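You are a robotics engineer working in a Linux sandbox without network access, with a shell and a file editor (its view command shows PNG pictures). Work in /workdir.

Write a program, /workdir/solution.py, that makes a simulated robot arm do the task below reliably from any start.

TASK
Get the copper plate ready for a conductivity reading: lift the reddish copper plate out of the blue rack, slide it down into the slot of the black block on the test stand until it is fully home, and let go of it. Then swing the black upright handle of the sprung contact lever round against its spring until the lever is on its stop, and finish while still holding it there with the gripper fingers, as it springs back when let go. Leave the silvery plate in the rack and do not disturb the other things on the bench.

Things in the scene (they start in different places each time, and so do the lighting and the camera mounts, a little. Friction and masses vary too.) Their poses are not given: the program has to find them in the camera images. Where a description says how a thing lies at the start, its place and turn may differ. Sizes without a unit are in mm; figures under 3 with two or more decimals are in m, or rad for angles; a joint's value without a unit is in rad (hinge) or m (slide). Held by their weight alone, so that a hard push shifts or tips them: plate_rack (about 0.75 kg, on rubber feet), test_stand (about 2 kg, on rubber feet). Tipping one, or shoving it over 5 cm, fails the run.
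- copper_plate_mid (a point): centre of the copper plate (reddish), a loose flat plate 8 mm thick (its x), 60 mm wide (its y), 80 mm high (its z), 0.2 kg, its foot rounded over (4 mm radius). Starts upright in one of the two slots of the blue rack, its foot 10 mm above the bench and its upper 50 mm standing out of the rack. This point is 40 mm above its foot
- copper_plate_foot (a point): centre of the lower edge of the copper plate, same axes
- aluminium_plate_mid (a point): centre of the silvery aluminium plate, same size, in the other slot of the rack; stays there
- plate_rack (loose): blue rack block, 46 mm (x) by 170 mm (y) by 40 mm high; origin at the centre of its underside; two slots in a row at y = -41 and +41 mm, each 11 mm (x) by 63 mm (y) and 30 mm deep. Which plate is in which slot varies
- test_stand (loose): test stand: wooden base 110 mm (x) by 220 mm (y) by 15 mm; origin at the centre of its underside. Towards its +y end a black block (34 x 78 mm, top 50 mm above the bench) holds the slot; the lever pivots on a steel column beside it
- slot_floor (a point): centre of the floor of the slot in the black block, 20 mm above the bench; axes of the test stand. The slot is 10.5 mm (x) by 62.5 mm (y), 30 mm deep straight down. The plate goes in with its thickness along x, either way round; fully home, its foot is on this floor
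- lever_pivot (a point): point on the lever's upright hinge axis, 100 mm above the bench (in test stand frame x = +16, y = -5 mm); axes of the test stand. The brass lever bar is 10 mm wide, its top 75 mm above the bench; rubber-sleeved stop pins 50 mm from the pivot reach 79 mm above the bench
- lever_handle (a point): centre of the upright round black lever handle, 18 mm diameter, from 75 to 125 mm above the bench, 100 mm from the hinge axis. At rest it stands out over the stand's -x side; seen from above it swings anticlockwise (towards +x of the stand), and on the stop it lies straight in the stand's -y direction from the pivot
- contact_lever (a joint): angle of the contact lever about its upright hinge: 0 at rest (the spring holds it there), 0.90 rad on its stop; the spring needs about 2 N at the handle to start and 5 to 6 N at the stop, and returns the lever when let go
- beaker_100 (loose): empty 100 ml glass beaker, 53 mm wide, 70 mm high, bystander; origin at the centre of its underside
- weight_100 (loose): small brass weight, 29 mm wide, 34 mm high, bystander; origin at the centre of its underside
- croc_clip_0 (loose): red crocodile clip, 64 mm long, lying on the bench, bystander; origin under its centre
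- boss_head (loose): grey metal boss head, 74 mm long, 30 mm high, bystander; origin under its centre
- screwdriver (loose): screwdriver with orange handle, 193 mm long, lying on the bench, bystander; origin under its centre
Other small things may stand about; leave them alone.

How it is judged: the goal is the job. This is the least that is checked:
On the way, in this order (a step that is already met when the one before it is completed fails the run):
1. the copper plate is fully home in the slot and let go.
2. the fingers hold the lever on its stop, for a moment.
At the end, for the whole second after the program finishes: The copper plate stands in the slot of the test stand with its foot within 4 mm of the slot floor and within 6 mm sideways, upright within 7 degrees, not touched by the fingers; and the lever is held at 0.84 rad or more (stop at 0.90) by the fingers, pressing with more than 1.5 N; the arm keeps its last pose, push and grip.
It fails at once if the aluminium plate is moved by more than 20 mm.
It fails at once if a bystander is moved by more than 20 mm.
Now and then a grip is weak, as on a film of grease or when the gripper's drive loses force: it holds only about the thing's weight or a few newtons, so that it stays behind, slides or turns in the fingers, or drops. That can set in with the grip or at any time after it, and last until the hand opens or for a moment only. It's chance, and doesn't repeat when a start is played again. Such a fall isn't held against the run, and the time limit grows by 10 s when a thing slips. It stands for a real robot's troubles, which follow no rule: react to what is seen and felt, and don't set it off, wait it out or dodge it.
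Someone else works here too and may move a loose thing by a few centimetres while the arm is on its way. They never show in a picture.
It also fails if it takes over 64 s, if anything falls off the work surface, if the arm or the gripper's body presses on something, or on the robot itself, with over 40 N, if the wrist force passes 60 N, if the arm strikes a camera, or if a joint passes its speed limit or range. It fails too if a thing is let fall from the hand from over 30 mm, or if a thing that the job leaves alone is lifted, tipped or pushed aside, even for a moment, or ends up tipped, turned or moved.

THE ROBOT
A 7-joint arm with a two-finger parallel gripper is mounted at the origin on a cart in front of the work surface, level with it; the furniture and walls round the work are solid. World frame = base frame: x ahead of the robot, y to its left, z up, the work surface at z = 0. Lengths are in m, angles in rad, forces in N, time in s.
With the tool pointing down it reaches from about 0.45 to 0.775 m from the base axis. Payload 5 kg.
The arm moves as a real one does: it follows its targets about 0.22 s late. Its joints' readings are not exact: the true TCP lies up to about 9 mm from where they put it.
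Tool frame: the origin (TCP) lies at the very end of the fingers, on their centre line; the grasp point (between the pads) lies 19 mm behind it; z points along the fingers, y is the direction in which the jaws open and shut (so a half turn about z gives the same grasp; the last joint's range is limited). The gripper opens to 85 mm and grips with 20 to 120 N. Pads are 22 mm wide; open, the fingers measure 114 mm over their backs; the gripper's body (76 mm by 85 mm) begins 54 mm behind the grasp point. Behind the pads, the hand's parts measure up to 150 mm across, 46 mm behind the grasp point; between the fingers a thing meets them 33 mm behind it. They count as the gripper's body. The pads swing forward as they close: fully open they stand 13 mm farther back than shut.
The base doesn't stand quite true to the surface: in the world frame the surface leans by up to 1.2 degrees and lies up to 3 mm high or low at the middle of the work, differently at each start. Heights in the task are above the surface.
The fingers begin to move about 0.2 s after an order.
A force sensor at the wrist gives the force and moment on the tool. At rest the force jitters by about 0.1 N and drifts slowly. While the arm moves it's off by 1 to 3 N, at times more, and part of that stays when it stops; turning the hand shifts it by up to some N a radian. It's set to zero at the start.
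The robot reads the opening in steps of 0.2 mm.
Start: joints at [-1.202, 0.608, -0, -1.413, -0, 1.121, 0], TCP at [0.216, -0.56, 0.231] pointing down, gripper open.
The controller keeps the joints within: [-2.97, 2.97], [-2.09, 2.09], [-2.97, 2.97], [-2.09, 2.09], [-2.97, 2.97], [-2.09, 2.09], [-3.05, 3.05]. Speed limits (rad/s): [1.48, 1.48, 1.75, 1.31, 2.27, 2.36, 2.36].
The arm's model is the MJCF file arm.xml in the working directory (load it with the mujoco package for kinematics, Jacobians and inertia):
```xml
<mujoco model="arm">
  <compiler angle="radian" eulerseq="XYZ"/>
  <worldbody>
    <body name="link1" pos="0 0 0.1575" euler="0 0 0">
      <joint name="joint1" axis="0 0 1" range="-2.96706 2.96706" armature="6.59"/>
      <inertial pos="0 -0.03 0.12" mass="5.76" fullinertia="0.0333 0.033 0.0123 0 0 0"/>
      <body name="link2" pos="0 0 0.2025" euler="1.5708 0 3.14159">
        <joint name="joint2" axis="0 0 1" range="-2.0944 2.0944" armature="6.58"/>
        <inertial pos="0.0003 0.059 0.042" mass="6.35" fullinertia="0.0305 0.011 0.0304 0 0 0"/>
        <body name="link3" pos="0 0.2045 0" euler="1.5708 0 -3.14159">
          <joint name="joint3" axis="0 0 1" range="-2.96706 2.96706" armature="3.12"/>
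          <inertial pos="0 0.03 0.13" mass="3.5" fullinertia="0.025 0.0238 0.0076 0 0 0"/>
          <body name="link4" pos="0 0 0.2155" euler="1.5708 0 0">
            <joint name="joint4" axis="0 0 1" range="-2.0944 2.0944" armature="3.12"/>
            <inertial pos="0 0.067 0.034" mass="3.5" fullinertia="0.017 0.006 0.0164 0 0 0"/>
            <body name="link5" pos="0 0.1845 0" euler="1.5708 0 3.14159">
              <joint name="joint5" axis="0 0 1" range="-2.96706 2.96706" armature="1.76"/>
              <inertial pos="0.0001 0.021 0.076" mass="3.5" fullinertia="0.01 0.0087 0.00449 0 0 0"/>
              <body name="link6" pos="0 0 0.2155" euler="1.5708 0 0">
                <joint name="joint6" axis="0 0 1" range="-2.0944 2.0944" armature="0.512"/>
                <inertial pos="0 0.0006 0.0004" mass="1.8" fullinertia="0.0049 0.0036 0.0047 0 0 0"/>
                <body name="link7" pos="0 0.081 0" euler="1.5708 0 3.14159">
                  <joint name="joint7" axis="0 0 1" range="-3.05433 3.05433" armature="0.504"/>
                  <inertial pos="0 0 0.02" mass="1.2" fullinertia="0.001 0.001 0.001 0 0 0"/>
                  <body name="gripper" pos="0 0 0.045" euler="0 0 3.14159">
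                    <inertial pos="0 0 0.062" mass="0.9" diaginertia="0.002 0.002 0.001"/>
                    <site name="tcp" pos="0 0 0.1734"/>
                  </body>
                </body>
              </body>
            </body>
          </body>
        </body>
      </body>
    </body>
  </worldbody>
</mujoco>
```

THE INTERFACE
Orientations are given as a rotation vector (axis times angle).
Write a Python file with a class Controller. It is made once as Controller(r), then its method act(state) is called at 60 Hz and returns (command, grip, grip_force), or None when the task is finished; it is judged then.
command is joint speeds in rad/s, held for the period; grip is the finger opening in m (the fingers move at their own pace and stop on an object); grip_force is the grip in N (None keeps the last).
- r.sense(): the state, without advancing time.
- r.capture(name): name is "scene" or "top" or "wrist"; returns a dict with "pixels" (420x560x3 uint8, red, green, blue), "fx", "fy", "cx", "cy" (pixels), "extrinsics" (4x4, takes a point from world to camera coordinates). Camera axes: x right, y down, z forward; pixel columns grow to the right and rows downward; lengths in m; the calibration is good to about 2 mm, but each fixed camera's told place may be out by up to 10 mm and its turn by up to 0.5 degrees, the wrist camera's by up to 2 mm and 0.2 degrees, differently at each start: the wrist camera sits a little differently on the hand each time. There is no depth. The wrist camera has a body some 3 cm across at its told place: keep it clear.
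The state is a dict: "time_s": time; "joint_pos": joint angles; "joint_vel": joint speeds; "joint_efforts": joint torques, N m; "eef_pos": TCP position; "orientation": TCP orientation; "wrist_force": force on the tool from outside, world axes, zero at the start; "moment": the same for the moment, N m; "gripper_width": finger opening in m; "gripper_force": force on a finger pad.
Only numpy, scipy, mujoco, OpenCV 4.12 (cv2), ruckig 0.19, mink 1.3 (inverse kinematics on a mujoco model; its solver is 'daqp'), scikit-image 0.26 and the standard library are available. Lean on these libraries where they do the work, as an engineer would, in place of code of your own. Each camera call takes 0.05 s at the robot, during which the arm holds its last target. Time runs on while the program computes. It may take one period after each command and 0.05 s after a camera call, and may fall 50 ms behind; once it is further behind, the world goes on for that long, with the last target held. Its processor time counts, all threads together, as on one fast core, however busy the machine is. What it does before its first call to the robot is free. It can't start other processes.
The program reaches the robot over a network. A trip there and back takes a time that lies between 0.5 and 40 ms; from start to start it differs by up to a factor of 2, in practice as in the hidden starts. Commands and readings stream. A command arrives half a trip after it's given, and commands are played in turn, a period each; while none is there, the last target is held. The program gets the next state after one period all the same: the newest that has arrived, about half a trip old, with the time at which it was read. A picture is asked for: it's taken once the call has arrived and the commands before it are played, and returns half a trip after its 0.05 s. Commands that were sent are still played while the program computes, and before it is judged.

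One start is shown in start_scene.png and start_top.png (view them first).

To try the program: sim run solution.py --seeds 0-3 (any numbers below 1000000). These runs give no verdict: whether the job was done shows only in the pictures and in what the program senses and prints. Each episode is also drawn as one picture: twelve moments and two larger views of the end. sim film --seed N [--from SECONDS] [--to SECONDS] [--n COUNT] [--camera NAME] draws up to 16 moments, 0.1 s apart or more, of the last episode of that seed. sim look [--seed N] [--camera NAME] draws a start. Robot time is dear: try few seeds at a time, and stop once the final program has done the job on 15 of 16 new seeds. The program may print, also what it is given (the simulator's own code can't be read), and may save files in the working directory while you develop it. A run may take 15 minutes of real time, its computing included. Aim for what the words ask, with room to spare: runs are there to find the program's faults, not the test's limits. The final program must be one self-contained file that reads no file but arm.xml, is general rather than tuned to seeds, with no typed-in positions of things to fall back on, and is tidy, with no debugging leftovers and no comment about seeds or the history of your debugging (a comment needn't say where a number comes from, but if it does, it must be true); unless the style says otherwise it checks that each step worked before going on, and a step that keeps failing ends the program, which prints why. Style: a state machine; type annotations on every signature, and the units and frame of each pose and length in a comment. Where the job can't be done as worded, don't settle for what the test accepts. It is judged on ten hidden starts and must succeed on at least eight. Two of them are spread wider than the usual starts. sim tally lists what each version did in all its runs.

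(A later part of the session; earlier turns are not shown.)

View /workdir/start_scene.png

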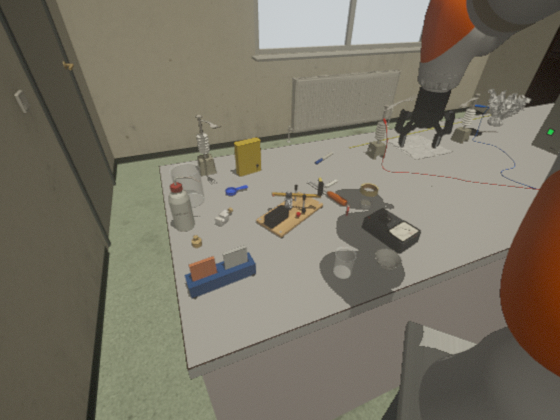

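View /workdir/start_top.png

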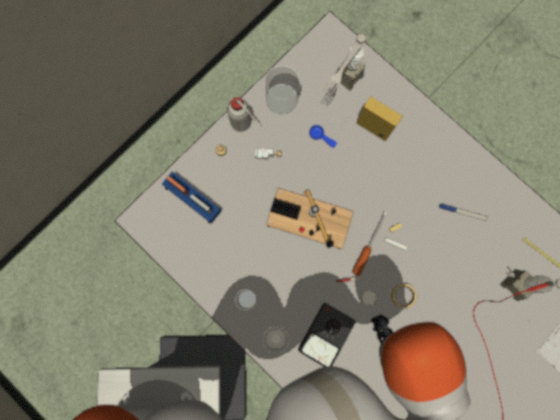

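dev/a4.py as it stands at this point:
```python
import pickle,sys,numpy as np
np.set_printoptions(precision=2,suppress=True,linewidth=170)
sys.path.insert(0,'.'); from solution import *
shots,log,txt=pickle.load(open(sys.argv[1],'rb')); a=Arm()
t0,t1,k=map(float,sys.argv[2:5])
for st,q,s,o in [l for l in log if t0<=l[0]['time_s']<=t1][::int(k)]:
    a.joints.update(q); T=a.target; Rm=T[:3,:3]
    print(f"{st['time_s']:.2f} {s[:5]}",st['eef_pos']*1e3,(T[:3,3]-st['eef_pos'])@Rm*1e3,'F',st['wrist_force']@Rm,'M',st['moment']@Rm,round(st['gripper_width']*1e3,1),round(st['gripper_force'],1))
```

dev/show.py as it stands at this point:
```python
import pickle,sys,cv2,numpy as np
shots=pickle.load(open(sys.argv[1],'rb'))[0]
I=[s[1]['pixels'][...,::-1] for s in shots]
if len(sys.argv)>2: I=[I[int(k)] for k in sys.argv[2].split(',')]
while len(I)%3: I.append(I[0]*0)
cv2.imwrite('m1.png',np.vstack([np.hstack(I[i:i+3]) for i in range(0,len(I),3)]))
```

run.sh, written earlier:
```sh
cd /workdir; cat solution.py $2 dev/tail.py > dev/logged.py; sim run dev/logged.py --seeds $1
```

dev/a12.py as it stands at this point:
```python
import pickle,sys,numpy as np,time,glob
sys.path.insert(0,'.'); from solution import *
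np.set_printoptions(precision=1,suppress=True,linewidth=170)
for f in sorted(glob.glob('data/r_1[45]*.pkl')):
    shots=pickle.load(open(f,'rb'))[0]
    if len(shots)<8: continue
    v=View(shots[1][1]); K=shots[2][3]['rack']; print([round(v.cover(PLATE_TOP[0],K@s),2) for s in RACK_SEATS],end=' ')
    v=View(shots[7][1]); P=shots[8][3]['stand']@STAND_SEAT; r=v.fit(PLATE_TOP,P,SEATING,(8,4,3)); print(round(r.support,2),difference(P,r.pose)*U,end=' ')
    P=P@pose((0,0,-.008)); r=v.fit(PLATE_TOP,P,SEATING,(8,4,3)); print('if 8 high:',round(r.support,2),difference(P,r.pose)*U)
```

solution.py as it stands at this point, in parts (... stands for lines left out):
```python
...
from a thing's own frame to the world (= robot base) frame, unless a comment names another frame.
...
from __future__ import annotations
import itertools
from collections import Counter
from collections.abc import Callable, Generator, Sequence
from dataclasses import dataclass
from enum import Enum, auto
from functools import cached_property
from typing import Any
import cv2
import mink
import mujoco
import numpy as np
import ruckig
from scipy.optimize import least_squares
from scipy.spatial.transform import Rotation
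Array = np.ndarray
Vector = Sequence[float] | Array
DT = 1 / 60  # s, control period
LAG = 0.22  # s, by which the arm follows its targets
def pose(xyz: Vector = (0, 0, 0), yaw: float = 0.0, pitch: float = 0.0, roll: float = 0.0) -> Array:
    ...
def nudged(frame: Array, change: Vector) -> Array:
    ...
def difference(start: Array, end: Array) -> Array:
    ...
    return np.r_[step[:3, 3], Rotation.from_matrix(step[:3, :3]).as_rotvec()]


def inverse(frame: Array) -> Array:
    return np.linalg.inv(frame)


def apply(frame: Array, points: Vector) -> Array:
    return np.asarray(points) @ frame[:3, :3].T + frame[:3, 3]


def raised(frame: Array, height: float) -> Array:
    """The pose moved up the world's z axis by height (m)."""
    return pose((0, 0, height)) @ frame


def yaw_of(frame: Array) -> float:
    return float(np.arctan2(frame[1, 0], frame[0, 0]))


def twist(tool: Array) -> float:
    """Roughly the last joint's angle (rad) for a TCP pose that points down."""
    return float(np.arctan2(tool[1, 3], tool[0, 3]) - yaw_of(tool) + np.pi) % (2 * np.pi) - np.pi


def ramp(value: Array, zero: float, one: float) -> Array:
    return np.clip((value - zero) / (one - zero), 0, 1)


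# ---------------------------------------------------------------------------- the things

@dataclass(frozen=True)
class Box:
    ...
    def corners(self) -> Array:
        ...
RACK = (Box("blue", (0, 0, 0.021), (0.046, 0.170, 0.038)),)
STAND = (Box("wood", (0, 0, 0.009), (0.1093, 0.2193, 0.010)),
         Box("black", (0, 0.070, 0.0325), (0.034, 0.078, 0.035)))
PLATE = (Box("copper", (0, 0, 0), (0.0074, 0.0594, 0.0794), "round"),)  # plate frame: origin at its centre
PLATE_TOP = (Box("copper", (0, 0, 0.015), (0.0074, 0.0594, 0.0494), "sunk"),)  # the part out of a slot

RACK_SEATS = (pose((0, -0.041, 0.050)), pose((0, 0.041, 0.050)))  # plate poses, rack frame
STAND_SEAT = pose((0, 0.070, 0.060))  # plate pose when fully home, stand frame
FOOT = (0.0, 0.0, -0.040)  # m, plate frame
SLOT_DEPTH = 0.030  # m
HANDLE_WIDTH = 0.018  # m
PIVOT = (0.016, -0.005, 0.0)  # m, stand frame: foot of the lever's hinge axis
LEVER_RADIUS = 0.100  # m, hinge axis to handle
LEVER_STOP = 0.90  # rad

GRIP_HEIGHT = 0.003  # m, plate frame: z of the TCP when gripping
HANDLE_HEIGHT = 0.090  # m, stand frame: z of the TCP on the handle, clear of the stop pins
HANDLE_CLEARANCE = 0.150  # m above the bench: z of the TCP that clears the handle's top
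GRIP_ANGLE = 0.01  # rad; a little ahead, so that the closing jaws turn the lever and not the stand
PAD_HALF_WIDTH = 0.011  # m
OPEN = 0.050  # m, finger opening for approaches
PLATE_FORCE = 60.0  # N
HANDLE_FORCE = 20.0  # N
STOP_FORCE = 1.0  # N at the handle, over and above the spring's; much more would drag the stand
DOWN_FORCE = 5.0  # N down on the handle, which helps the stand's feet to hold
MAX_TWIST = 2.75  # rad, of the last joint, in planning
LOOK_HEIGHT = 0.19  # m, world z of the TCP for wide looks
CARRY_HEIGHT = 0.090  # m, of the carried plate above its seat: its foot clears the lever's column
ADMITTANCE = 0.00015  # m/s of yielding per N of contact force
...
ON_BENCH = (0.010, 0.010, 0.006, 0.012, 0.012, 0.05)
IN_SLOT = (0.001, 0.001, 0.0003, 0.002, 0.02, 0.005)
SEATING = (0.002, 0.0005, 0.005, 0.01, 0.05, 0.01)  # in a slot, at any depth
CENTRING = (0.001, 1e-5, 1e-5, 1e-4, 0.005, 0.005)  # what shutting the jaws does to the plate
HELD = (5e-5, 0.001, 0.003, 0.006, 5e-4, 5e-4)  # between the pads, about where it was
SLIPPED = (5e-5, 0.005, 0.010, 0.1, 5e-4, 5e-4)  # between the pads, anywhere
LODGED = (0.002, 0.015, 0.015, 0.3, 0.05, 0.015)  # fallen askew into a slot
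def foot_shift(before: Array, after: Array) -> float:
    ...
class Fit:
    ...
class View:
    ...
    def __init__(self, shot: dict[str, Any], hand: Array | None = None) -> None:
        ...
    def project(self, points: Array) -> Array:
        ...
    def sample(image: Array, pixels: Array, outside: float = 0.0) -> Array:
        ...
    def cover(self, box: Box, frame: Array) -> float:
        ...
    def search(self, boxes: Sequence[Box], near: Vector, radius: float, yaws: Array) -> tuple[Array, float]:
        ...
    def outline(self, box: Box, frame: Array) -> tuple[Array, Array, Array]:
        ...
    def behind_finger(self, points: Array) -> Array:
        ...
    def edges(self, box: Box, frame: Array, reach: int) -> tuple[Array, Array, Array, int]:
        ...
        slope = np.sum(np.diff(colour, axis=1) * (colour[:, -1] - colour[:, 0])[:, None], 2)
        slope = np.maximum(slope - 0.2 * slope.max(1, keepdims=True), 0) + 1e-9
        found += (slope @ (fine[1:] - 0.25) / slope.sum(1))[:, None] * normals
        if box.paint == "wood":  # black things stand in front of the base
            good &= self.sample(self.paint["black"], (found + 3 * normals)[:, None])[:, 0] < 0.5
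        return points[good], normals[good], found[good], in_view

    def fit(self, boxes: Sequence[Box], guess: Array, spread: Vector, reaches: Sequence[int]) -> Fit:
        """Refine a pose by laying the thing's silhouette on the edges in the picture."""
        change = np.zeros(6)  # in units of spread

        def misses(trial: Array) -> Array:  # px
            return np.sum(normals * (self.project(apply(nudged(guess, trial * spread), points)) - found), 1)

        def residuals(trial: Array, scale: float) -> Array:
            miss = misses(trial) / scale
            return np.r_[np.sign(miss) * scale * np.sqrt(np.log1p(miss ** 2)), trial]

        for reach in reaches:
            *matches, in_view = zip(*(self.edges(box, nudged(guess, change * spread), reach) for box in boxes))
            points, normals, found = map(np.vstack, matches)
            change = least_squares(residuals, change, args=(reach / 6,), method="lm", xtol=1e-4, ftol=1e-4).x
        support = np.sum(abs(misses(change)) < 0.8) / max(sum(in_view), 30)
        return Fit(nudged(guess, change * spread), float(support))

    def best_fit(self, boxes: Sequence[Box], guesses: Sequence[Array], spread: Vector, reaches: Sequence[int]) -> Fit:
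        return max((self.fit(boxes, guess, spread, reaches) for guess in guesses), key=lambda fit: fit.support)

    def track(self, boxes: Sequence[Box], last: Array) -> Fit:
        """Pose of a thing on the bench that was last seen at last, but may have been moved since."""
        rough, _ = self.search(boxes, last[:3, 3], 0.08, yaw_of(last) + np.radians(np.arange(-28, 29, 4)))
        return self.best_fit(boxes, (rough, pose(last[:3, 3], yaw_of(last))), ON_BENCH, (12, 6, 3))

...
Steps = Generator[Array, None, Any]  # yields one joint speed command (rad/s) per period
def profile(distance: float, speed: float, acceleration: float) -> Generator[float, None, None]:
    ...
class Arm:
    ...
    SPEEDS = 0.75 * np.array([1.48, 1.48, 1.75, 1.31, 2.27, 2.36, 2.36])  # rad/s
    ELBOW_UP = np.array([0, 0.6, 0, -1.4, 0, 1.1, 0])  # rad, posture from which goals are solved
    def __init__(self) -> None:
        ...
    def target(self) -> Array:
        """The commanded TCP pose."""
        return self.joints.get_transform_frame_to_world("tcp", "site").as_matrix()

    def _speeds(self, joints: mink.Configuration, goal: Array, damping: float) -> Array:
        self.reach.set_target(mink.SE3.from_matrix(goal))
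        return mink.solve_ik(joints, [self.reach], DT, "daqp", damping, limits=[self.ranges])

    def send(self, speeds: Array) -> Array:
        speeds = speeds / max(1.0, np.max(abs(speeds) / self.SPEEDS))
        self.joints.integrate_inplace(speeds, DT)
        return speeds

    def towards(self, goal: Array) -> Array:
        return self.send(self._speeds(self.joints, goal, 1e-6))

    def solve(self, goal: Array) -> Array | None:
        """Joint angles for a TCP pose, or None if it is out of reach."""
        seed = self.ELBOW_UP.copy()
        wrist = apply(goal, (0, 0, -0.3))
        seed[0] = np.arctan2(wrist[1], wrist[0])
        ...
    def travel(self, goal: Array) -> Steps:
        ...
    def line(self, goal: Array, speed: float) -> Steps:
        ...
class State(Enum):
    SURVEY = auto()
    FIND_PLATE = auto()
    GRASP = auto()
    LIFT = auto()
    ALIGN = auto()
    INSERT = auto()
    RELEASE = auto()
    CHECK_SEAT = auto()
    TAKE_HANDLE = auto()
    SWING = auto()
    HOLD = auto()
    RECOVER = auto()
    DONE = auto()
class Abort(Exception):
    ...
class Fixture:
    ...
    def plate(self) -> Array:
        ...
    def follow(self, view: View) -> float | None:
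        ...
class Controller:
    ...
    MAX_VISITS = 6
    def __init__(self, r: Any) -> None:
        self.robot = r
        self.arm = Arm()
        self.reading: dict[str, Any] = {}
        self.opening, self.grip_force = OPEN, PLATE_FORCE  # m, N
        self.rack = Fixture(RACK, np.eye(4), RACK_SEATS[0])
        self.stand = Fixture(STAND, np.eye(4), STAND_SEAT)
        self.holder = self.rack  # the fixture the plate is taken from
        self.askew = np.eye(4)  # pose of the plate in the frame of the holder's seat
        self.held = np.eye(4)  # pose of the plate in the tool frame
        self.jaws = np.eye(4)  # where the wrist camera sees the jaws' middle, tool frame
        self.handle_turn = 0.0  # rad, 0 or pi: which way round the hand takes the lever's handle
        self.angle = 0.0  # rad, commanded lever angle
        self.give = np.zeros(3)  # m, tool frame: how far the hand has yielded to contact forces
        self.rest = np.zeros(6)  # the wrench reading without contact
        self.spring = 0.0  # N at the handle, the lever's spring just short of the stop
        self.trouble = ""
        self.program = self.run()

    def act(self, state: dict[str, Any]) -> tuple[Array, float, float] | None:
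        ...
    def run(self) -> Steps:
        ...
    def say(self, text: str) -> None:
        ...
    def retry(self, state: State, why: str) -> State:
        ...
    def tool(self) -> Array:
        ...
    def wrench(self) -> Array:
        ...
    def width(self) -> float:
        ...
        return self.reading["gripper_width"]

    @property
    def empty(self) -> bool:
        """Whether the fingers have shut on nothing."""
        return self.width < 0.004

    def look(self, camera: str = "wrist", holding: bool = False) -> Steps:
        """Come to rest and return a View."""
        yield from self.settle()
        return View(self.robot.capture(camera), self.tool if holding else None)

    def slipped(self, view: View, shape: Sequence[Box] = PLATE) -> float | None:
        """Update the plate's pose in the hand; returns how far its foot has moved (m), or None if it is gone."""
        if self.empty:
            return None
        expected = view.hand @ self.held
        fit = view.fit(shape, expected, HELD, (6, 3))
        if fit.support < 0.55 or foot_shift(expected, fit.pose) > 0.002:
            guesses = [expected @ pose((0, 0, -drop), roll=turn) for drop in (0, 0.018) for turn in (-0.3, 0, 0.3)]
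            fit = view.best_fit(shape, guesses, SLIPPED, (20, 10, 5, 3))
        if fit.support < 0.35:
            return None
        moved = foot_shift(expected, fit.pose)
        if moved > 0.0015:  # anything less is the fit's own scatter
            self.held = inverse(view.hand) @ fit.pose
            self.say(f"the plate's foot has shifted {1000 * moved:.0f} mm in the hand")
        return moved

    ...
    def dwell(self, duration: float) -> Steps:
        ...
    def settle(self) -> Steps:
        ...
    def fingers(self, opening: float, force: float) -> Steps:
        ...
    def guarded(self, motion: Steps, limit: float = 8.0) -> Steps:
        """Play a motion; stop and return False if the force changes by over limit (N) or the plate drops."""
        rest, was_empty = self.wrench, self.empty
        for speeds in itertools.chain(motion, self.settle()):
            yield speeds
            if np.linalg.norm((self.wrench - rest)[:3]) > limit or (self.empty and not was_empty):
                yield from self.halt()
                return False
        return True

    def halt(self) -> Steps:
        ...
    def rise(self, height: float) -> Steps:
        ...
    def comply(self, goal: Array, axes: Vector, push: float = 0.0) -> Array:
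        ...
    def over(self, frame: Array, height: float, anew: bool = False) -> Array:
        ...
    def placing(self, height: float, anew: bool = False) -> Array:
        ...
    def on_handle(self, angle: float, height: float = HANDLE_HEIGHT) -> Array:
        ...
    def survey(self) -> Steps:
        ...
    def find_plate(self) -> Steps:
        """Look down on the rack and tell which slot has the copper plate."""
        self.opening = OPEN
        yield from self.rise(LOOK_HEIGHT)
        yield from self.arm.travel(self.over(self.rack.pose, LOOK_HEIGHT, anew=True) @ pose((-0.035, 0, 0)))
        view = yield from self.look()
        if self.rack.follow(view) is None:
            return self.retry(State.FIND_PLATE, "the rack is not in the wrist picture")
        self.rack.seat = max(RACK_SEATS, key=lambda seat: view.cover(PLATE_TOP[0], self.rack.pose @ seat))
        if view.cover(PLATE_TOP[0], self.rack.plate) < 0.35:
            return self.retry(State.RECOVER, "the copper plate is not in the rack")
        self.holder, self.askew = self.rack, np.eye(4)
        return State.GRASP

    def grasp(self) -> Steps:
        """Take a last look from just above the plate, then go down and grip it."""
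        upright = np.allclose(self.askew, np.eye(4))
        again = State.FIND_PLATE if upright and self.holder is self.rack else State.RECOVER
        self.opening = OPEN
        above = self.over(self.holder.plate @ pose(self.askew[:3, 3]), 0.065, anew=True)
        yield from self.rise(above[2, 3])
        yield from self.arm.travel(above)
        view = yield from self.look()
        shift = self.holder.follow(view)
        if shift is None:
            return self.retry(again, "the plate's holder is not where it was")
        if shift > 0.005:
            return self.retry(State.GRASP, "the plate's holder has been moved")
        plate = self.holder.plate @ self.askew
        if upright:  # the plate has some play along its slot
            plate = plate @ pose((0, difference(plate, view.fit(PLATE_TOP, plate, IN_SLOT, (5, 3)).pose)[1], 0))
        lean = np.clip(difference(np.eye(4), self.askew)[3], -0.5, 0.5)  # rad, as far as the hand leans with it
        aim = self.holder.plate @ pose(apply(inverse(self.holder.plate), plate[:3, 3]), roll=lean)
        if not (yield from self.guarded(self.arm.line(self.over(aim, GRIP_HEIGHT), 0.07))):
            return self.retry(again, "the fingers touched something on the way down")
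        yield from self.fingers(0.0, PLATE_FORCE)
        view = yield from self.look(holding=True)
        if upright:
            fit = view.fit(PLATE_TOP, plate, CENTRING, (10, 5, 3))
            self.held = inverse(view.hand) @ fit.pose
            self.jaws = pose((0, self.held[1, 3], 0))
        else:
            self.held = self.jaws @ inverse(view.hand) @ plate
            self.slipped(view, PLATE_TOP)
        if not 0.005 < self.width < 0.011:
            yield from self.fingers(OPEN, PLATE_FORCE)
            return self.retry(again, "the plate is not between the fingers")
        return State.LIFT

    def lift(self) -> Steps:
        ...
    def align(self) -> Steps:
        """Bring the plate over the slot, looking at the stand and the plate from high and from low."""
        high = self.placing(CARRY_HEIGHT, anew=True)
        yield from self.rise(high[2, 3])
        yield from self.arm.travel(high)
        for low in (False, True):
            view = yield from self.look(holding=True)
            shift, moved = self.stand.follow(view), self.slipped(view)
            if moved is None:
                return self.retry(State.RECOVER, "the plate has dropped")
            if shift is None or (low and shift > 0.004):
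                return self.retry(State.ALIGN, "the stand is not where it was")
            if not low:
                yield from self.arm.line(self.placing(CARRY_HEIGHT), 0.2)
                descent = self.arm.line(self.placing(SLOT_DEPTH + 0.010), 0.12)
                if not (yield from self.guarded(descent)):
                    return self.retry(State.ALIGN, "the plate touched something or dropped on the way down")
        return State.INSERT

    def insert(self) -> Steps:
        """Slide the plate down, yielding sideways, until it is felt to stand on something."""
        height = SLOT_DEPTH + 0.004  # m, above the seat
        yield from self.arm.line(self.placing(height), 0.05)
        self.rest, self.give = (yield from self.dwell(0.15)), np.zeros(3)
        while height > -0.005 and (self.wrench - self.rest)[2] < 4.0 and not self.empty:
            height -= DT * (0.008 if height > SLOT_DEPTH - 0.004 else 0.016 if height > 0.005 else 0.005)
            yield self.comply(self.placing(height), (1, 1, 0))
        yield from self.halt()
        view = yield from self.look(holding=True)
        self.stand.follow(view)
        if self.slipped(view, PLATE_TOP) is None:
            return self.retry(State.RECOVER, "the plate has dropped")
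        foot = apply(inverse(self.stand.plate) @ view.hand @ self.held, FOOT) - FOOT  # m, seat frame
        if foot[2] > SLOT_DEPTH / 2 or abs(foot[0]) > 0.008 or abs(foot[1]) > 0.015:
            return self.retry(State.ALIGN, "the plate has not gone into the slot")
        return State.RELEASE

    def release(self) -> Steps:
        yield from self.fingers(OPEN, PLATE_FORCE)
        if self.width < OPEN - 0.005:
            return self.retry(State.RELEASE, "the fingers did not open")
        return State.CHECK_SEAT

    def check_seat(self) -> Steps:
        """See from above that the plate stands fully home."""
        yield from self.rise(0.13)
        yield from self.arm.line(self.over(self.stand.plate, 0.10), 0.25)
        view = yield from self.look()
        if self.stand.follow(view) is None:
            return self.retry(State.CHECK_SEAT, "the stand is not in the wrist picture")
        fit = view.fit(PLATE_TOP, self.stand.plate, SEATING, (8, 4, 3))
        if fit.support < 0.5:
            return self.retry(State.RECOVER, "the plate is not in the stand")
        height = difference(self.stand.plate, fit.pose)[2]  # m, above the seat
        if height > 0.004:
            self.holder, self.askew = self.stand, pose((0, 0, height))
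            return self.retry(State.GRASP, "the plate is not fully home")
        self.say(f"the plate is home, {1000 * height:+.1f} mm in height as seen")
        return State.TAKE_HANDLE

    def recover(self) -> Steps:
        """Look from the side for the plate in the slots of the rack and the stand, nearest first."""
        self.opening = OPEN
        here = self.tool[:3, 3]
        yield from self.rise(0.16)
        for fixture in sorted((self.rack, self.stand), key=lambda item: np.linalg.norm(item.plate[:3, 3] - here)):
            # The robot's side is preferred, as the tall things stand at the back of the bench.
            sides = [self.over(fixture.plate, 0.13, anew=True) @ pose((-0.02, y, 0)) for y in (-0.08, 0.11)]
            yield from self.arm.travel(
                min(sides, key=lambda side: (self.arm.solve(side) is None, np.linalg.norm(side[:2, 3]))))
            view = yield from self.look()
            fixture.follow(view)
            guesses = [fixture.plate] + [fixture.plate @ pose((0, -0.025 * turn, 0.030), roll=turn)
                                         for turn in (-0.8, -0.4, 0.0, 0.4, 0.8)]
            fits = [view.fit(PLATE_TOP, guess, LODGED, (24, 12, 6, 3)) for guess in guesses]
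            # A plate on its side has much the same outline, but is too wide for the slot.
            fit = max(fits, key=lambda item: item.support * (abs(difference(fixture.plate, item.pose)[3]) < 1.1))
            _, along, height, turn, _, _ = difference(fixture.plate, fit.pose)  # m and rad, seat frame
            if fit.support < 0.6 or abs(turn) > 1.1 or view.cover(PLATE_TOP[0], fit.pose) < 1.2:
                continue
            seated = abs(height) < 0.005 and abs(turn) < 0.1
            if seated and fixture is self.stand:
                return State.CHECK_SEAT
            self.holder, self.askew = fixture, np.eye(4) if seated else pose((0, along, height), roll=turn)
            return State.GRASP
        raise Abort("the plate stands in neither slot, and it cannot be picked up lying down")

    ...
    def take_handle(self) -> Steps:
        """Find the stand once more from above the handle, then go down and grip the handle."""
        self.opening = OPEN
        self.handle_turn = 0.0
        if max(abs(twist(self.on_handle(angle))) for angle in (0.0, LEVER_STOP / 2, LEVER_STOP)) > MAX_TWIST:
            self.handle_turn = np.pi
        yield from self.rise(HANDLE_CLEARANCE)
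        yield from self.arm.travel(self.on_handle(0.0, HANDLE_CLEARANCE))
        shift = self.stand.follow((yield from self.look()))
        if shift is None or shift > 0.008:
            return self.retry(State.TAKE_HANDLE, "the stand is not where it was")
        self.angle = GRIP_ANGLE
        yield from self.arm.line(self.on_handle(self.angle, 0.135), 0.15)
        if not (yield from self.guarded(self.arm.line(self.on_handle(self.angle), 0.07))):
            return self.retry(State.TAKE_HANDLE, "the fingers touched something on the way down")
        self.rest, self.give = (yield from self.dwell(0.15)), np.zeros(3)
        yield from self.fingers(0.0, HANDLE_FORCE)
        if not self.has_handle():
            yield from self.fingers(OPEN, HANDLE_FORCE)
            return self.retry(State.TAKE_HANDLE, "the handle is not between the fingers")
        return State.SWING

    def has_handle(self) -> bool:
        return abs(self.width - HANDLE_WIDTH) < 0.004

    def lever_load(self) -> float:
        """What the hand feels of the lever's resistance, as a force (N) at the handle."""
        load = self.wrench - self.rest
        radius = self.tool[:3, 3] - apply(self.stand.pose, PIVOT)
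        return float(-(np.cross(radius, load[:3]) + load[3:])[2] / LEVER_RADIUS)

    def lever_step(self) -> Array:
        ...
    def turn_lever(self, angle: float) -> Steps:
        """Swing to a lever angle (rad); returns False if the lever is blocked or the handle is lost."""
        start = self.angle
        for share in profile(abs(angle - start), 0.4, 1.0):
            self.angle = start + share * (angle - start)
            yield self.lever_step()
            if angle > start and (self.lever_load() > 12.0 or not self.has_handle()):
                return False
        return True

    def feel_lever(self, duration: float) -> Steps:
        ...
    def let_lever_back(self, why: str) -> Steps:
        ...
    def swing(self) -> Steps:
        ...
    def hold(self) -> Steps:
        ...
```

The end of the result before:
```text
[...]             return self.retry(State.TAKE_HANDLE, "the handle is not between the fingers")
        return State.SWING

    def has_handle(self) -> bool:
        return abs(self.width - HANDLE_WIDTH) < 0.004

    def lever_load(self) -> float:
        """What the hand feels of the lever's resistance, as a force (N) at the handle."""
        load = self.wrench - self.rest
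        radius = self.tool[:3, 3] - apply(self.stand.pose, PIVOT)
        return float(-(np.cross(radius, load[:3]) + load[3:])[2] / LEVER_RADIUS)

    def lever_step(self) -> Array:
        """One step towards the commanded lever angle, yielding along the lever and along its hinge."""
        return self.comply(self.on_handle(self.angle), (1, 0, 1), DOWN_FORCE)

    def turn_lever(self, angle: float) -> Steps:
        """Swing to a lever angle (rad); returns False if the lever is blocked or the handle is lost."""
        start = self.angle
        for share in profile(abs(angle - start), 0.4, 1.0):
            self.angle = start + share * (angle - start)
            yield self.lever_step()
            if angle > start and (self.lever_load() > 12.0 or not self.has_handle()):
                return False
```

```bash
cd /workdir; python - <<'E'
s=open('solution.py').read()
def rep(a,b):
    global s
    assert s.count(a)==1,(a,s.count(a)); s=s.replace(a,b)
rep('''        """Update the plate's pose in the hand; returns how far its foot has moved (m), or None if it is gone."""
        if self.empty:
            return None
''','''        """Update the plate's pose in the hand, and return how far its foot has moved (m).

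        That is None if the plate is gone, and infinite if it is felt but can't be made out.
        """
        if not self.has_plate:
            return None
''')
rep('''        if fit.support < 0.35:
            return None
        moved''','''        if fit.support < 0.35:
            return np.inf
        moved''')
rep('''    def look(self, camera''','''    @property
    def has_plate(self) -> bool:
        return abs(self.width - PLATE_THICKNESS) < 0.003

    @property
    def has_handle(self) -> bool:
        return abs(self.width - HANDLE_WIDTH) < 0.004

    def look(self, camera''')
rep('''    def has_handle(self) -> bool:
        return abs(self.width - HANDLE_WIDTH) < 0.004

    def lever_load''','''    def lever_load''')
s=s.replace("self.has_handle()","self.has_handle")
rep("if not 0.005 < self.width < 0.011:","if not self.has_plate:")
rep("SLOT_DEPTH = 0.030  # m\n","PLATE_THICKNESS = 0.008  # m\nSLOT_DEPTH = 0.030  # m\n")
rep('''        raise Abort("the plate stands in neither slot, and it cannot be picked up lying down")''','''        raise Abort("the plate stands in neither slot, and this program cannot pick it up lying down")''')
rep('''    def release(self) -> Steps:
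''','''    def release(self) -> Steps:
        """Let go of the plate."""
''')
rep('''    def send(self, speeds: Array) -> Array:
''','''    def send(self, speeds: Array) -> Array:
        """Cap joint speeds (rad/s) and advance the joint target by them."""
''')
rep('''    def towards(self, goal: Array) -> Array:
''','''    def towards(self, goal: Array) -> Array:
        """Joint speeds (rad/s) that take the target to a nearby TCP pose in one period."""
''')
rep('''def apply(frame: Array, points: Vector) -> Array:
''','''def apply(frame: Array, points: Vector) -> Array:
    """Points (m) from a pose's own frame to the frame the pose is given in."""
''')
rep('''def yaw_of(frame: Array) -> float:
''','''def yaw_of(frame: Array) -> float:
    """Heading (rad) of a pose's x axis."""
''')
rep('''def ramp(value: Array, zero: float, one: float) -> Array:
''','''def ramp(value: Array, zero: float, one: float) -> Array:
    """A soft threshold that runs from 0 to 1 between two values."""
''')
rep('''reaches: Sequence[int]) -> Fit:
        return max(''','''reaches: Sequence[int]) -> Fit:
        """The best supported of the fits from several starting poses."""
        return max(''')
open('solution.py','w').write(s)
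E
sim run solution.py --seeds 100-107 > out2.txt; grep -vE '^ +[0-9.]+ s  [A-Z_]+$|printed|drawn' out2.txt
```

```text
seed 100: ran (29.62 s, 0.18 s of it while the program computed)
  peaks (forces smoothed over 0.04 s; joint_speed as a share of its limit): {'wrist_N': 9.85, 'joint_speed': 0.71}
     16.6 s  the plate is home, +0.5 mm in height as seen
     28.2 s  lever at 0.897 rad, held with 6.2 N
     28.2 s  done: the plate is home and the lever is held on its stop
seed 101: ran (29.89 s, 0.2 s of it while the program computed)
  peaks (forces smoothed over 0.04 s; joint_speed as a share of its limit): {'wrist_N': 10.61, 'joint_speed': 0.71}
     17.0 s  the plate is home, +0.8 mm in height as seen
     28.5 s  lever at 0.885 rad, held with 5.7 N
     28.5 s  done: the plate is home and the lever is held on its stop
seed 102: ran (29.87 s, 0.22 s of it while the program computed)
  peaks (forces smoothed over 0.04 s; joint_speed as a share of its limit): {'wrist_N': 10.46, 'joint_speed': 0.71}; upsets: ['test_stand was moved 26 mm at 1.6 s']
     17.2 s  the plate is home, +0.8 mm in height as seen
     28.5 s  lever at 0.895 rad, held with 6.3 N
     28.5 s  done: the plate is home and the lever is held on its stop
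seed 103: ran (29.81 s, 0.21 s of it while the program computed)
  peaks (forces smoothed over 0.04 s; joint_speed as a share of its limit): {'wrist_N': 9.88, 'joint_speed': 0.71}; upsets: ['test_stand was moved 18 mm at 1.3 s']
     16.8 s  the plate is home, +1.0 mm in height as seen
     28.4 s  lever at 0.888 rad, held with 6.3 N
     28.4 s  done: the plate is home and the lever is held on its stop
seed 104: ran (29.89 s, 0.21 s of it while the program computed)
  peaks (forces smoothed over 0.04 s; joint_speed as a share of its limit): {'wrist_N': 9.79, 'joint_speed': 0.71}
     17.0 s  the plate is home, +0.6 mm in height as seen
     28.5 s  lever at 0.899 rad, held with 6.2 N
     28.5 s  done: the plate is home and the lever is held on its stop
seed 105: ran (29.6 s, 0.23 s of it while the program computed)
  peaks (forces smoothed over 0.04 s; joint_speed as a share of its limit): {'wrist_N': 11.23, 'joint_speed': 0.71}; upsets: ['test_stand was moved 29 mm at 8.5 s']
     16.7 s  the plate is home, +0.7 mm in height as seen
     28.2 s  lever at 0.900 rad, held with 6.0 N
     28.2 s  done: the plate is home and the lever is held on its stop
seed 106: ran (29.36 s, 0.19 s of it while the program computed)
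  peaks (forces smoothed over 0.04 s; joint_speed as a share of its limit): {'wrist_N': 10.93, 'joint_speed': 0.71}
     16.6 s  the plate is home, +3.5 mm in height as seen
     28.0 s  lever at 0.890 rad, held with 5.8 N
     28.0 s  done: the plate is home and the lever is held on its stop
seed 107: ran (29.77 s, 0.2 s of it while the program computed)
  peaks (forces smoothed over 0.04 s; joint_speed as a share of its limit): {'wrist_N': 10.35, 'joint_speed': 0.71}
     16.8 s  the plate is home, -0.4 mm in height as seen
     28.4 s  lever at 0.904 rad, held with 6.0 N
     28.4 s  done: the plate is home and the lever is held on its stop
8 run
```

```bash
cd /workdir; grep drawn out2.txt | tail -2; bash dev/run.sh 106 | grep -E 'home|saved|lever|shift'; f=$(ls -t data/r_* | head -1); echo $f; python dev/a4.py $f 13.6 14.8 4; python - $f <<'E'
import pickle,sys,numpy as np
sys.path.insert(0,'.'); from solution import *
np.set_printoptions(precision=1,suppress=True); U=np.array([1e3]*3+[57.3]*3)
shots=pickle.load(open(sys.argv[1],'rb'))[0]
t,c,st,d=shots[7]; T=nudged(pose(st['eef_pos']),np.r_[0,0,0,st['orientation']]); print(t,(apply(inverse(shots[8][3]['stand']@STAND_SEAT)@T@d['held'],FOOT)-FOOT)*1e3)
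t,c,st,d=shots[8]; v=View(c); P=shots[9][3]['stand']@STAND_SEAT
f=v.fit(PLATE_TOP,P,SEATING,(8,4,3)); print(t,f.support,difference(P,f.pose)*U)
im=cv2.resize((255*(c['pixels'][...,::-1]/255)**.6).astype(np.uint8),None,fx=7,fy=7,interpolation=cv2.INTER_CUBIC)
for p in v.outline(PLATE_TOP[0],f.pose)[1]: cv2.circle(im,tuple(np.round(p*7+3).astype(int).tolist()),2,(0,255,0),-1)
for p in v.edges(PLATE_TOP[0],f.pose,3)[2]: cv2.circle(im,tuple(np.round(p*7+3).astype(int).tolist()),2,(255,0,0),-1)
cv2.imwrite('m1.png',im[950:2100,1700:2500])
E
```

View /workdir/m1.png

```text
seed 106 drawn, picture: /workdir/pics/film_29_106.png
seed 107 drawn, picture: /workdir/pics/film_29_107.png
     16.6 s  the plate is home, +3.3 mm in height as seen
     28.0 s  lever at 0.890 rad, held with 5.8 N
     28.0 s  done: the plate is home and the lever is held on its stop
    saved data/r_2271_217809.pkl
data/r_2271_217809.pkl
13.61 INSER [ 499.9  -383.57   70.97] [ 0.01 -0.06  1.34] F [-0.08  0.2   1.97] M [-0.01  0.    0.01] 7.2 60.4
13.68 INSER [ 499.91 -383.58   70.53] [ 0.   -0.06  1.24] F [-0.01  0.06  1.75] M [-0.01  0.01  0.01] 7.2 60.4
13.74 INSER [ 499.92 -383.58   70.12] [ 0.   -0.07  1.16] F [ 0.16 -0.04  1.4 ] M [-0.02  0.   -0.  ] 7.2 60.4
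13.81 INSER [ 499.94 -383.59   69.78] [ 0.   -0.05  1.15] F [-0.18 -0.13  1.64] M [-0.02  0.01 -0.  ] 7.2 60.4
13.88 INSER [ 499.94 -383.58   69.42] [ 0.   -0.06  1.13] F [-0.12 -0.22  1.91] M [-0.    0.    0.01] 7.2 60.4
13.94 INSER [ 499.94 -383.6    69.07] [-0.01 -0.06  1.11] F [-0.33 -0.16  1.44] M [-0.01  0.    0.  ] 7.2 60.4
14.01 INSER [ 499.93 -383.59   68.72] [-0.01 -0.08  1.1 ] F [-0.05 -0.09  1.65] M [-0.01  0.01  0.  ] 7.2 60.4
14.07 INSER [ 499.97 -383.58   68.4 ] [ 0.01 -0.06  1.11] F [ 0.   -0.1   1.39] M [-0.01 -0.    0.  ] 7.2 60.4
14.14 INSER [ 499.97 -383.59   68.07] [-0.   -0.06  1.12] F [-0.15 -0.43 -0.38] M [-0.01  0.03  0.01] 7.2 60.7
14.21 INSER [ 500.05 -383.62   67.87] [ 0.01  0.03 -0.09] F [-0.58  0.65 -6.35] M [-0.25 -0.06  0.02] 7.2 61.8
14.33 RELEA [ 500.12 -383.66   67.87] [-0.   0.1 -0.1] F [-0.51  0.85 -6.25] M [-0.31 -0.01  0.01] 7.2 61.8
14.40 RELEA [ 500.09 -383.67   67.92] [-0.02  0.08 -0.04] F [-0.21  0.48 -4.3 ] M [-0.16  0.04  0.02] 7.2 61.4
14.47 RELEA [ 500.09 -383.67   67.97] [-0.03  0.08  0.  ] F [-0.25  0.03 -2.97] M [-0.1   0.05  0.01] 7.2 61.1
14.53 RELEA [ 500.08 -383.66   67.98] [-0.02  0.08  0.02] F [0.07 0.03 0.19] M [-0.02  0.    0.  ] 9.7 0.0
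14.60 RELEA [ 500.02 -383.63   67.94] [-0.02  0.01 -0.02] F [ 0.13 -0.08 -0.15] M [-0.02  0.01 -0.  ] 19.4 0.0
14.67 RELEA [ 500.04 -383.62   67.95] [-0.01  0.02 -0.01] F [ 0.1  -0.18 -0.28] M [-0.02  0.01  0.  ] 29.3 0.0
14.73 RELEA [ 500.03 -383.62   67.96] [-0.01  0.01 -0.01] F [ 0.07 -0.17 -0.17] M [-0.01  0.    0.01] 39.3 0.0
14.80 RELEA [ 500.03 -383.61   67.97] [-0.    0.    0.01] F [-0.07 -0.31 -0.29] M [-0.02  0.    0.01] 48.8 0.0
INSERT 14.2 [ 0.4 -0.6  1.8]
CHECK_SEAT 16.6 0.8823529411764706 [-1.4  0.2  3.3 -0.1 -3.6  0.1]
```

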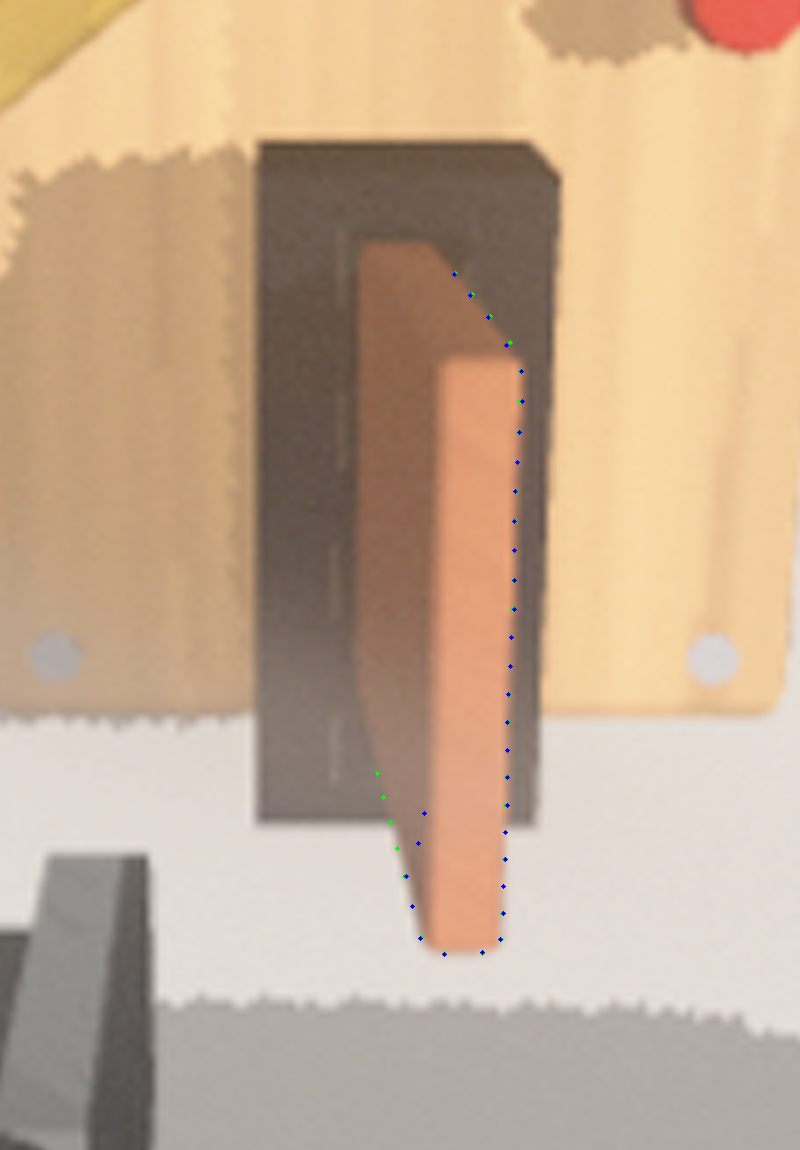

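```bash
cd /workdir; python - <<'E'
s=open('solution.py').read()
def rep(a,b):
    global s
    assert s.count(a)==1,(a,s.count(a)); s=s.replace(a,b)
rep('''        """Update the plate's pose in the hand, and return how far its foot has moved (m).

        That is None if the plate is gone, and infinite if it is felt but can't be made out.
        """
''','''        """Update the plate's pose in the hand; returns how far its foot has moved (m), or None if it is gone."""
''')
rep('''            return np.inf
''','''            self.say("the plate is felt but can't be made out; going by where it was")
            return 0.0
''')
rep('''        yield from self.halt()
        view = yield from self.look(holding=True)
        self.stand.follow(view)
''','''        stopped = height > -0.005
        yield from self.halt()
        view = yield from self.look(holding=True)
        self.stand.follow(view)
''')
rep('''            return self.retry(State.ALIGN, "the plate has not gone into the slot")
''','''            return self.retry(State.ALIGN, "the plate has not gone into the slot")
        self.felt_floor = stopped and abs(foot[2]) < 0.004
''')
rep('''        if height > 0.004:
            self.holder''','''        # The plate's play along the slot reads as up to 3 mm of height; a felt floor settles that doubt.
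        if height > (0.007 if self.felt_floor else 0.004):
            self.holder''')
rep('''f"the plate is home, {1000 * height:+.1f} mm in height as seen"''','''f"the plate is home (height seen {1000 * height:+.1f} mm, floor felt: {self.felt_floor})"''')
rep('''        self.handle_turn = 0.0  # rad''','''        self.felt_floor = False  # whether the plate was felt to stop at the slot's full depth
        self.handle_turn = 0.0  # rad''')
rep('''        self.opening = OPEN
        here = self.tool''','''        self.opening, self.felt_floor = OPEN, False
        here = self.tool''')
open('solution.py','w').write(s)
E
python dev/show.py data/r_2271_217809.pkl 1,2,5,6,8,9
cat > dev/a13.py <<'E'
import pickle,sys,numpy as np,glob
sys.path.insert(0,'.'); from solution import *
np.set_printoptions(precision=1,suppress=True,linewidth=170); rng=np.random.default_rng(0)
Y,X=np.mgrid[:420,:560]; out={}
def haze(c):
    c=dict(c); u,v=rng.uniform(240,360),rng.uniform(120,280); a=.5*np.exp(-((X-u)**2+(Y-v)**2)/(2*45**2))[...,None]
    c['pixels']=(c['pixels']*(1-a)+a*np.percentile(c['pixels'].reshape(-1,3),85,0)).astype(np.uint8); return c
def tool(st): return nudged(pose(st['eef_pos']),np.r_[0,0,0,st['orientation']])
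for f in sorted(glob.glob('data/r_1[45]*.pkl')):
    sh=pickle.load(open(f,'rb'))[0]
    if len(sh)<8: continue
    for rep in range(3):
        for k,name,bx,seat in((1,'rack',RACK,RACK_SEATS[0]),(2,'rack',RACK,RACK_SEATS[0]),(5,'stand',STAND,STAND_SEAT),(6,'stand',STAND,STAND_SEAT),(8,'stand',STAND,STAND_SEAT)):
            r=View(haze(sh[k][1])).track(bx,sh[k][3][name]); out.setdefault(k,[]).append((r.support,np.linalg.norm(difference(sh[k+1][3][name]@seat,r.pose@seat)[:3])*1e3))
        T=tool(sh[6][2]); held=sh[4][3]['held']; v=View(haze(sh[6][1]),T); r=v.fit(PLATE,T@held,HELD,(6,3))
        if r.support<.55 or foot_shift(T@held,r.pose)>.002: r=v.best_fit(PLATE,[T@held@pose((0,0,-d),roll=t) for d in(0,.018) for t in(-.3,0,.3)],SLIPPED,(20,10,5,3))
        out.setdefault('held',[]).append((r.support,foot_shift(T@held,r.pose)*1e3))
        P=sh[8][3]['stand']@STAND_SEAT; r=View(haze(sh[7][1])).fit(PLATE_TOP,P,SEATING,(8,4,3)); out.setdefault('seat',[]).append((r.support,difference(P,r.pose)[2]*1e3))
for k,o in out.items():
    o=np.array(o); print(k,'support lowest',np.sort(o[:,0])[:4]*100,'err mm worst',np.sort(abs(o[:,1]))[-5:])
E
python dev/a13.py
```

View /workdir/m1.png

```text
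1 support lowest [78.2 82.3 83.2 85.7] err mm worst [0.1 0.1 0.1 0.4 1. ]
2 support lowest [54.8 55.6 64.4 65.7] err mm worst [0.2 1.7 5.3 5.9 6.1]
5 support lowest [ 7.4  8.2 55.1 55.6] err mm worst [  0.6   0.7   0.7  15.7 117.1]
6 support lowest [46.8 48.6 52.8 53. ] err mm worst [0.8 0.9 1.  1.2 1.2]
8 support lowest [74.6 75.6 76.  76.1] err mm worst [0.1 0.2 0.2 0.2 0.3]
held support lowest [27.9 29.8 31.7 36.8] err mm worst [2.3 2.3 2.5 2.6 2.9]
seat support lowest [17.6 17.6 29.4 29.4] err mm worst [1.4 1.4 1.5 1.5 1.9]
```

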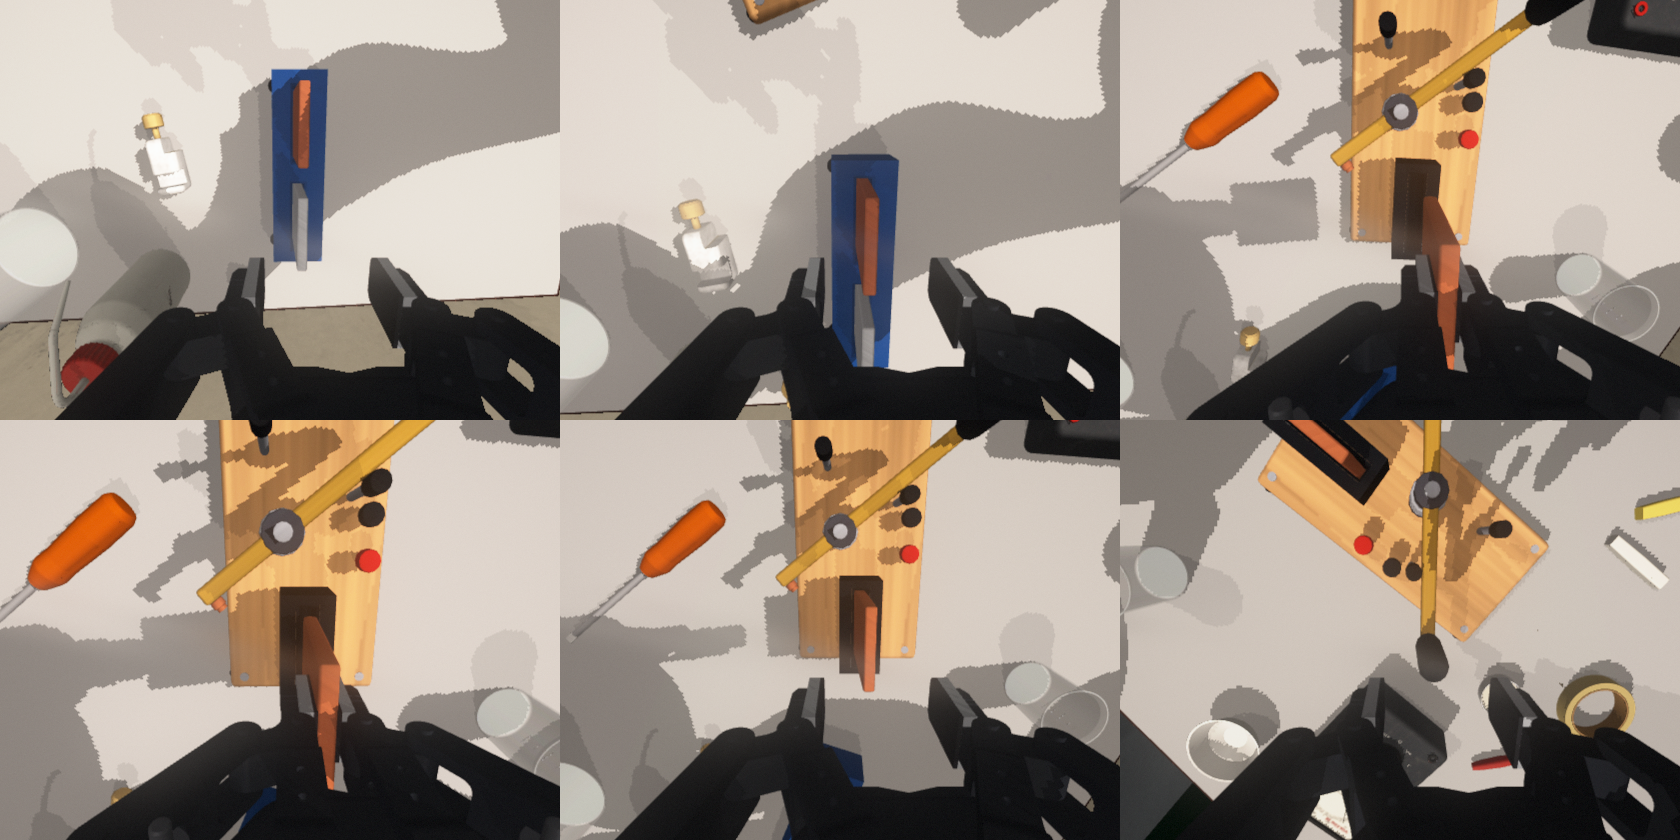

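```bash
cd /workdir; python - <<'E'
s=open('solution.py').read()
def rep(a,b):
    global s
    assert s.count(a)==1,(a,s.count(a)); s=s.replace(a,b)
rep('''    def slipped(self''','''    def sight(self, fixture: Fixture, holding: bool = False) -> Steps:
        """Look for a fixture, if need be from a little higher up and to either side.

        Returns the last View, and how far the seat has shifted (m) or None if it was not seen.
        """
        start = self.arm.target
        for aside in (0.0, 0.04, -0.04):  # m, tool frame
            yield from self.arm.line(start @ pose((0, aside, -abs(aside) / 2)), 0.2)
            view = yield from self.look(holding=holding)
            shift = fixture.follow(view)
            if shift is not None:
                break
        yield from self.arm.line(start, 0.2)
        return view, shift

    def slipped(self''')
rep('''        view = yield from self.look()
        if self.rack.follow(view) is None:
''','''        view, shift = yield from self.sight(self.rack)
        if shift is None:
''')
rep('''        view = yield from self.look()
        shift = self.holder.follow(view)
''','''        view, shift = yield from self.sight(self.holder)
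''')
i=s.index("        for low in (False, True):"); j=s.index("        return State.INSERT")
s=s[:i]+'''        view, shift = yield from self.sight(self.stand, holding=True)
        if self.slipped(view) is None:
            return self.retry(State.RECOVER, "the plate has dropped")
        if shift is None:
            return self.retry(State.ALIGN, "the stand is not in the wrist picture")
        yield from self.arm.line(self.placing(CARRY_HEIGHT), 0.2)
        if not (yield from self.guarded(self.arm.line(self.placing(SLOT_DEPTH + 0.010), 0.12))):
            return self.retry(State.ALIGN, "the plate touched something or dropped on the way down")
        view = yield from self.look(holding=True)
        shift = self.stand.follow(view)
        if self.slipped(view) is None:
            return self.retry(State.RECOVER, "the plate has dropped")
        if shift is None or shift > 0.004:
            return self.retry(State.ALIGN, "the stand is not where it was")
'''+s[j:]
rep('''        view = yield from self.look()
        if self.stand.follow(view) is None:
''','''        view, shift = yield from self.sight(self.stand)
        if shift is None:
''')
rep('"the plate is not in the stand")','"the plate is not seen in the stand")')
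rep('''                return State.CHECK_SEAT
            self.holder''','''                self.say(f"the plate is home (height seen {1000 * height:+.1f} mm)")
                return State.TAKE_HANDLE
            self.holder''')
rep("        shift = self.stand.follow((yield from self.look()))\n","        _, shift = yield from self.sight(self.stand)\n")
open('solution.py','w').write(s)
E
python -m pyflakes solution.py 2>/dev/null; awk 'length>120' solution.py; sim run solution.py --seeds 200-207 > out3.txt; grep -vE '^ +[0-9.]+ s  [A-Z_]+$|printed|drawn' out3.txt
```

```text
solution.py:10:1: 'collections.abc.Callable' imported but unused
seed 200: ran (35.91 s, 0.23 s of it while the program computed)
  peaks (forces smoothed over 0.04 s; joint_speed as a share of its limit): {'wrist_N': 8.74, 'joint_speed': 0.71}
      6.7 s  the plate's foot has shifted 3 mm in the hand
     12.6 s  the plate has not gone into the slot
     17.0 s  the plate has not gone into the slot
     21.4 s  the plate has not gone into the slot
     25.7 s  the plate has not gone into the slot
     30.1 s  the plate has not gone into the slot
     34.5 s  the plate has not gone into the slot
     34.5 s  gave up in ALIGN: it keeps failing (the plate has not gone into the slot)
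seed 201: ran (29.42 s, 0.23 s of it while the program computed)
  peaks (forces smoothed over 0.04 s; joint_speed as a share of its limit): {'wrist_N': 10.88, 'joint_speed': 0.71}
     16.5 s  the plate is home (height seen +0.5 mm, floor felt: True)
     28.1 s  lever at 0.889 rad, held with 6.0 N
     28.1 s  done: the plate is home and the lever is held on its stop
seed 202: ran (30.02 s, 0.23 s of it while the program computed)
  peaks (forces smoothed over 0.04 s; joint_speed as a share of its limit): {'wrist_N': 9.73, 'joint_speed': 0.71}
     17.0 s  the plate is home (height seen +0.8 mm, floor felt: True)
     28.7 s  lever at 0.897 rad, held with 5.9 N
     28.7 s  done: the plate is home and the lever is held on its stop
seed 203: ran (39.23 s, 0.36 s of it while the program computed)
  peaks (forces smoothed over 0.04 s; joint_speed as a share of its limit): {'wrist_N': 10.91, 'joint_speed': 0.71}; upsets: ['test_stand was moved 23 mm at 8.5 s']
      8.9 s  the plate has dropped
     26.4 s  the plate is home (height seen +1.9 mm, floor felt: True)
     37.9 s  lever at 0.887 rad, held with 6.0 N
     37.9 s  done: the plate is home and the lever is held on its stop
seed 204: ran (38.82 s, 0.28 s of it while the program computed)
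  peaks (forces smoothed over 0.04 s; joint_speed as a share of its limit): {'wrist_N': 11.33, 'joint_speed': 0.71}
      9.0 s  the plate has dropped
     26.1 s  the plate is home (height seen +2.6 mm, floor felt: True)
     37.5 s  lever at 0.897 rad, held with 6.3 N
     37.5 s  done: the plate is home and the lever is held on its stop
seed 205: ran (36.17 s, 0.21 s of it while the program computed)
  peaks (forces smoothed over 0.04 s; joint_speed as a share of its limit): {'wrist_N': 12.26, 'joint_speed': 0.71}; upsets: ['test_stand was moved 21 mm at 1.4 s']
      6.2 s  the plate's foot has shifted 5 mm in the hand
      7.6 s  the grip on the plate is weak
     23.8 s  the plate is home (height seen +2.4 mm, floor felt: True)
     34.8 s  lever at 0.893 rad, held with 6.4 N
     34.8 s  done: the plate is home and the lever is held on its stop
seed 206: ran (29.07 s, 0.18 s of it while the program computed)
  peaks (forces smoothed over 0.04 s; joint_speed as a share of its limit): {'wrist_N': 10.43, 'joint_speed': 0.71}; upsets: ['test_stand was moved 22 mm at 3.5 s']
     16.4 s  the plate is home (height seen -1.2 mm, floor felt: True)
     27.7 s  lever at 0.889 rad, held with 6.1 N
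     27.7 s  done: the plate is home and the lever is held on its stop
seed 207: ran (30.26 s, 0.21 s of it while the program computed)
  peaks (forces smoothed over 0.04 s; joint_speed as a share of its limit): {'wrist_N': 11.66, 'joint_speed': 0.71}; upsets: ['test_stand was moved 16 mm at 1.2 s']
     17.5 s  the plate is home (height seen -1.4 mm, floor felt: True)
     28.9 s  lever at 0.904 rad, held with 6.4 N
     28.9 s  done: the plate is home and the lever is held on its stop
8 run
```

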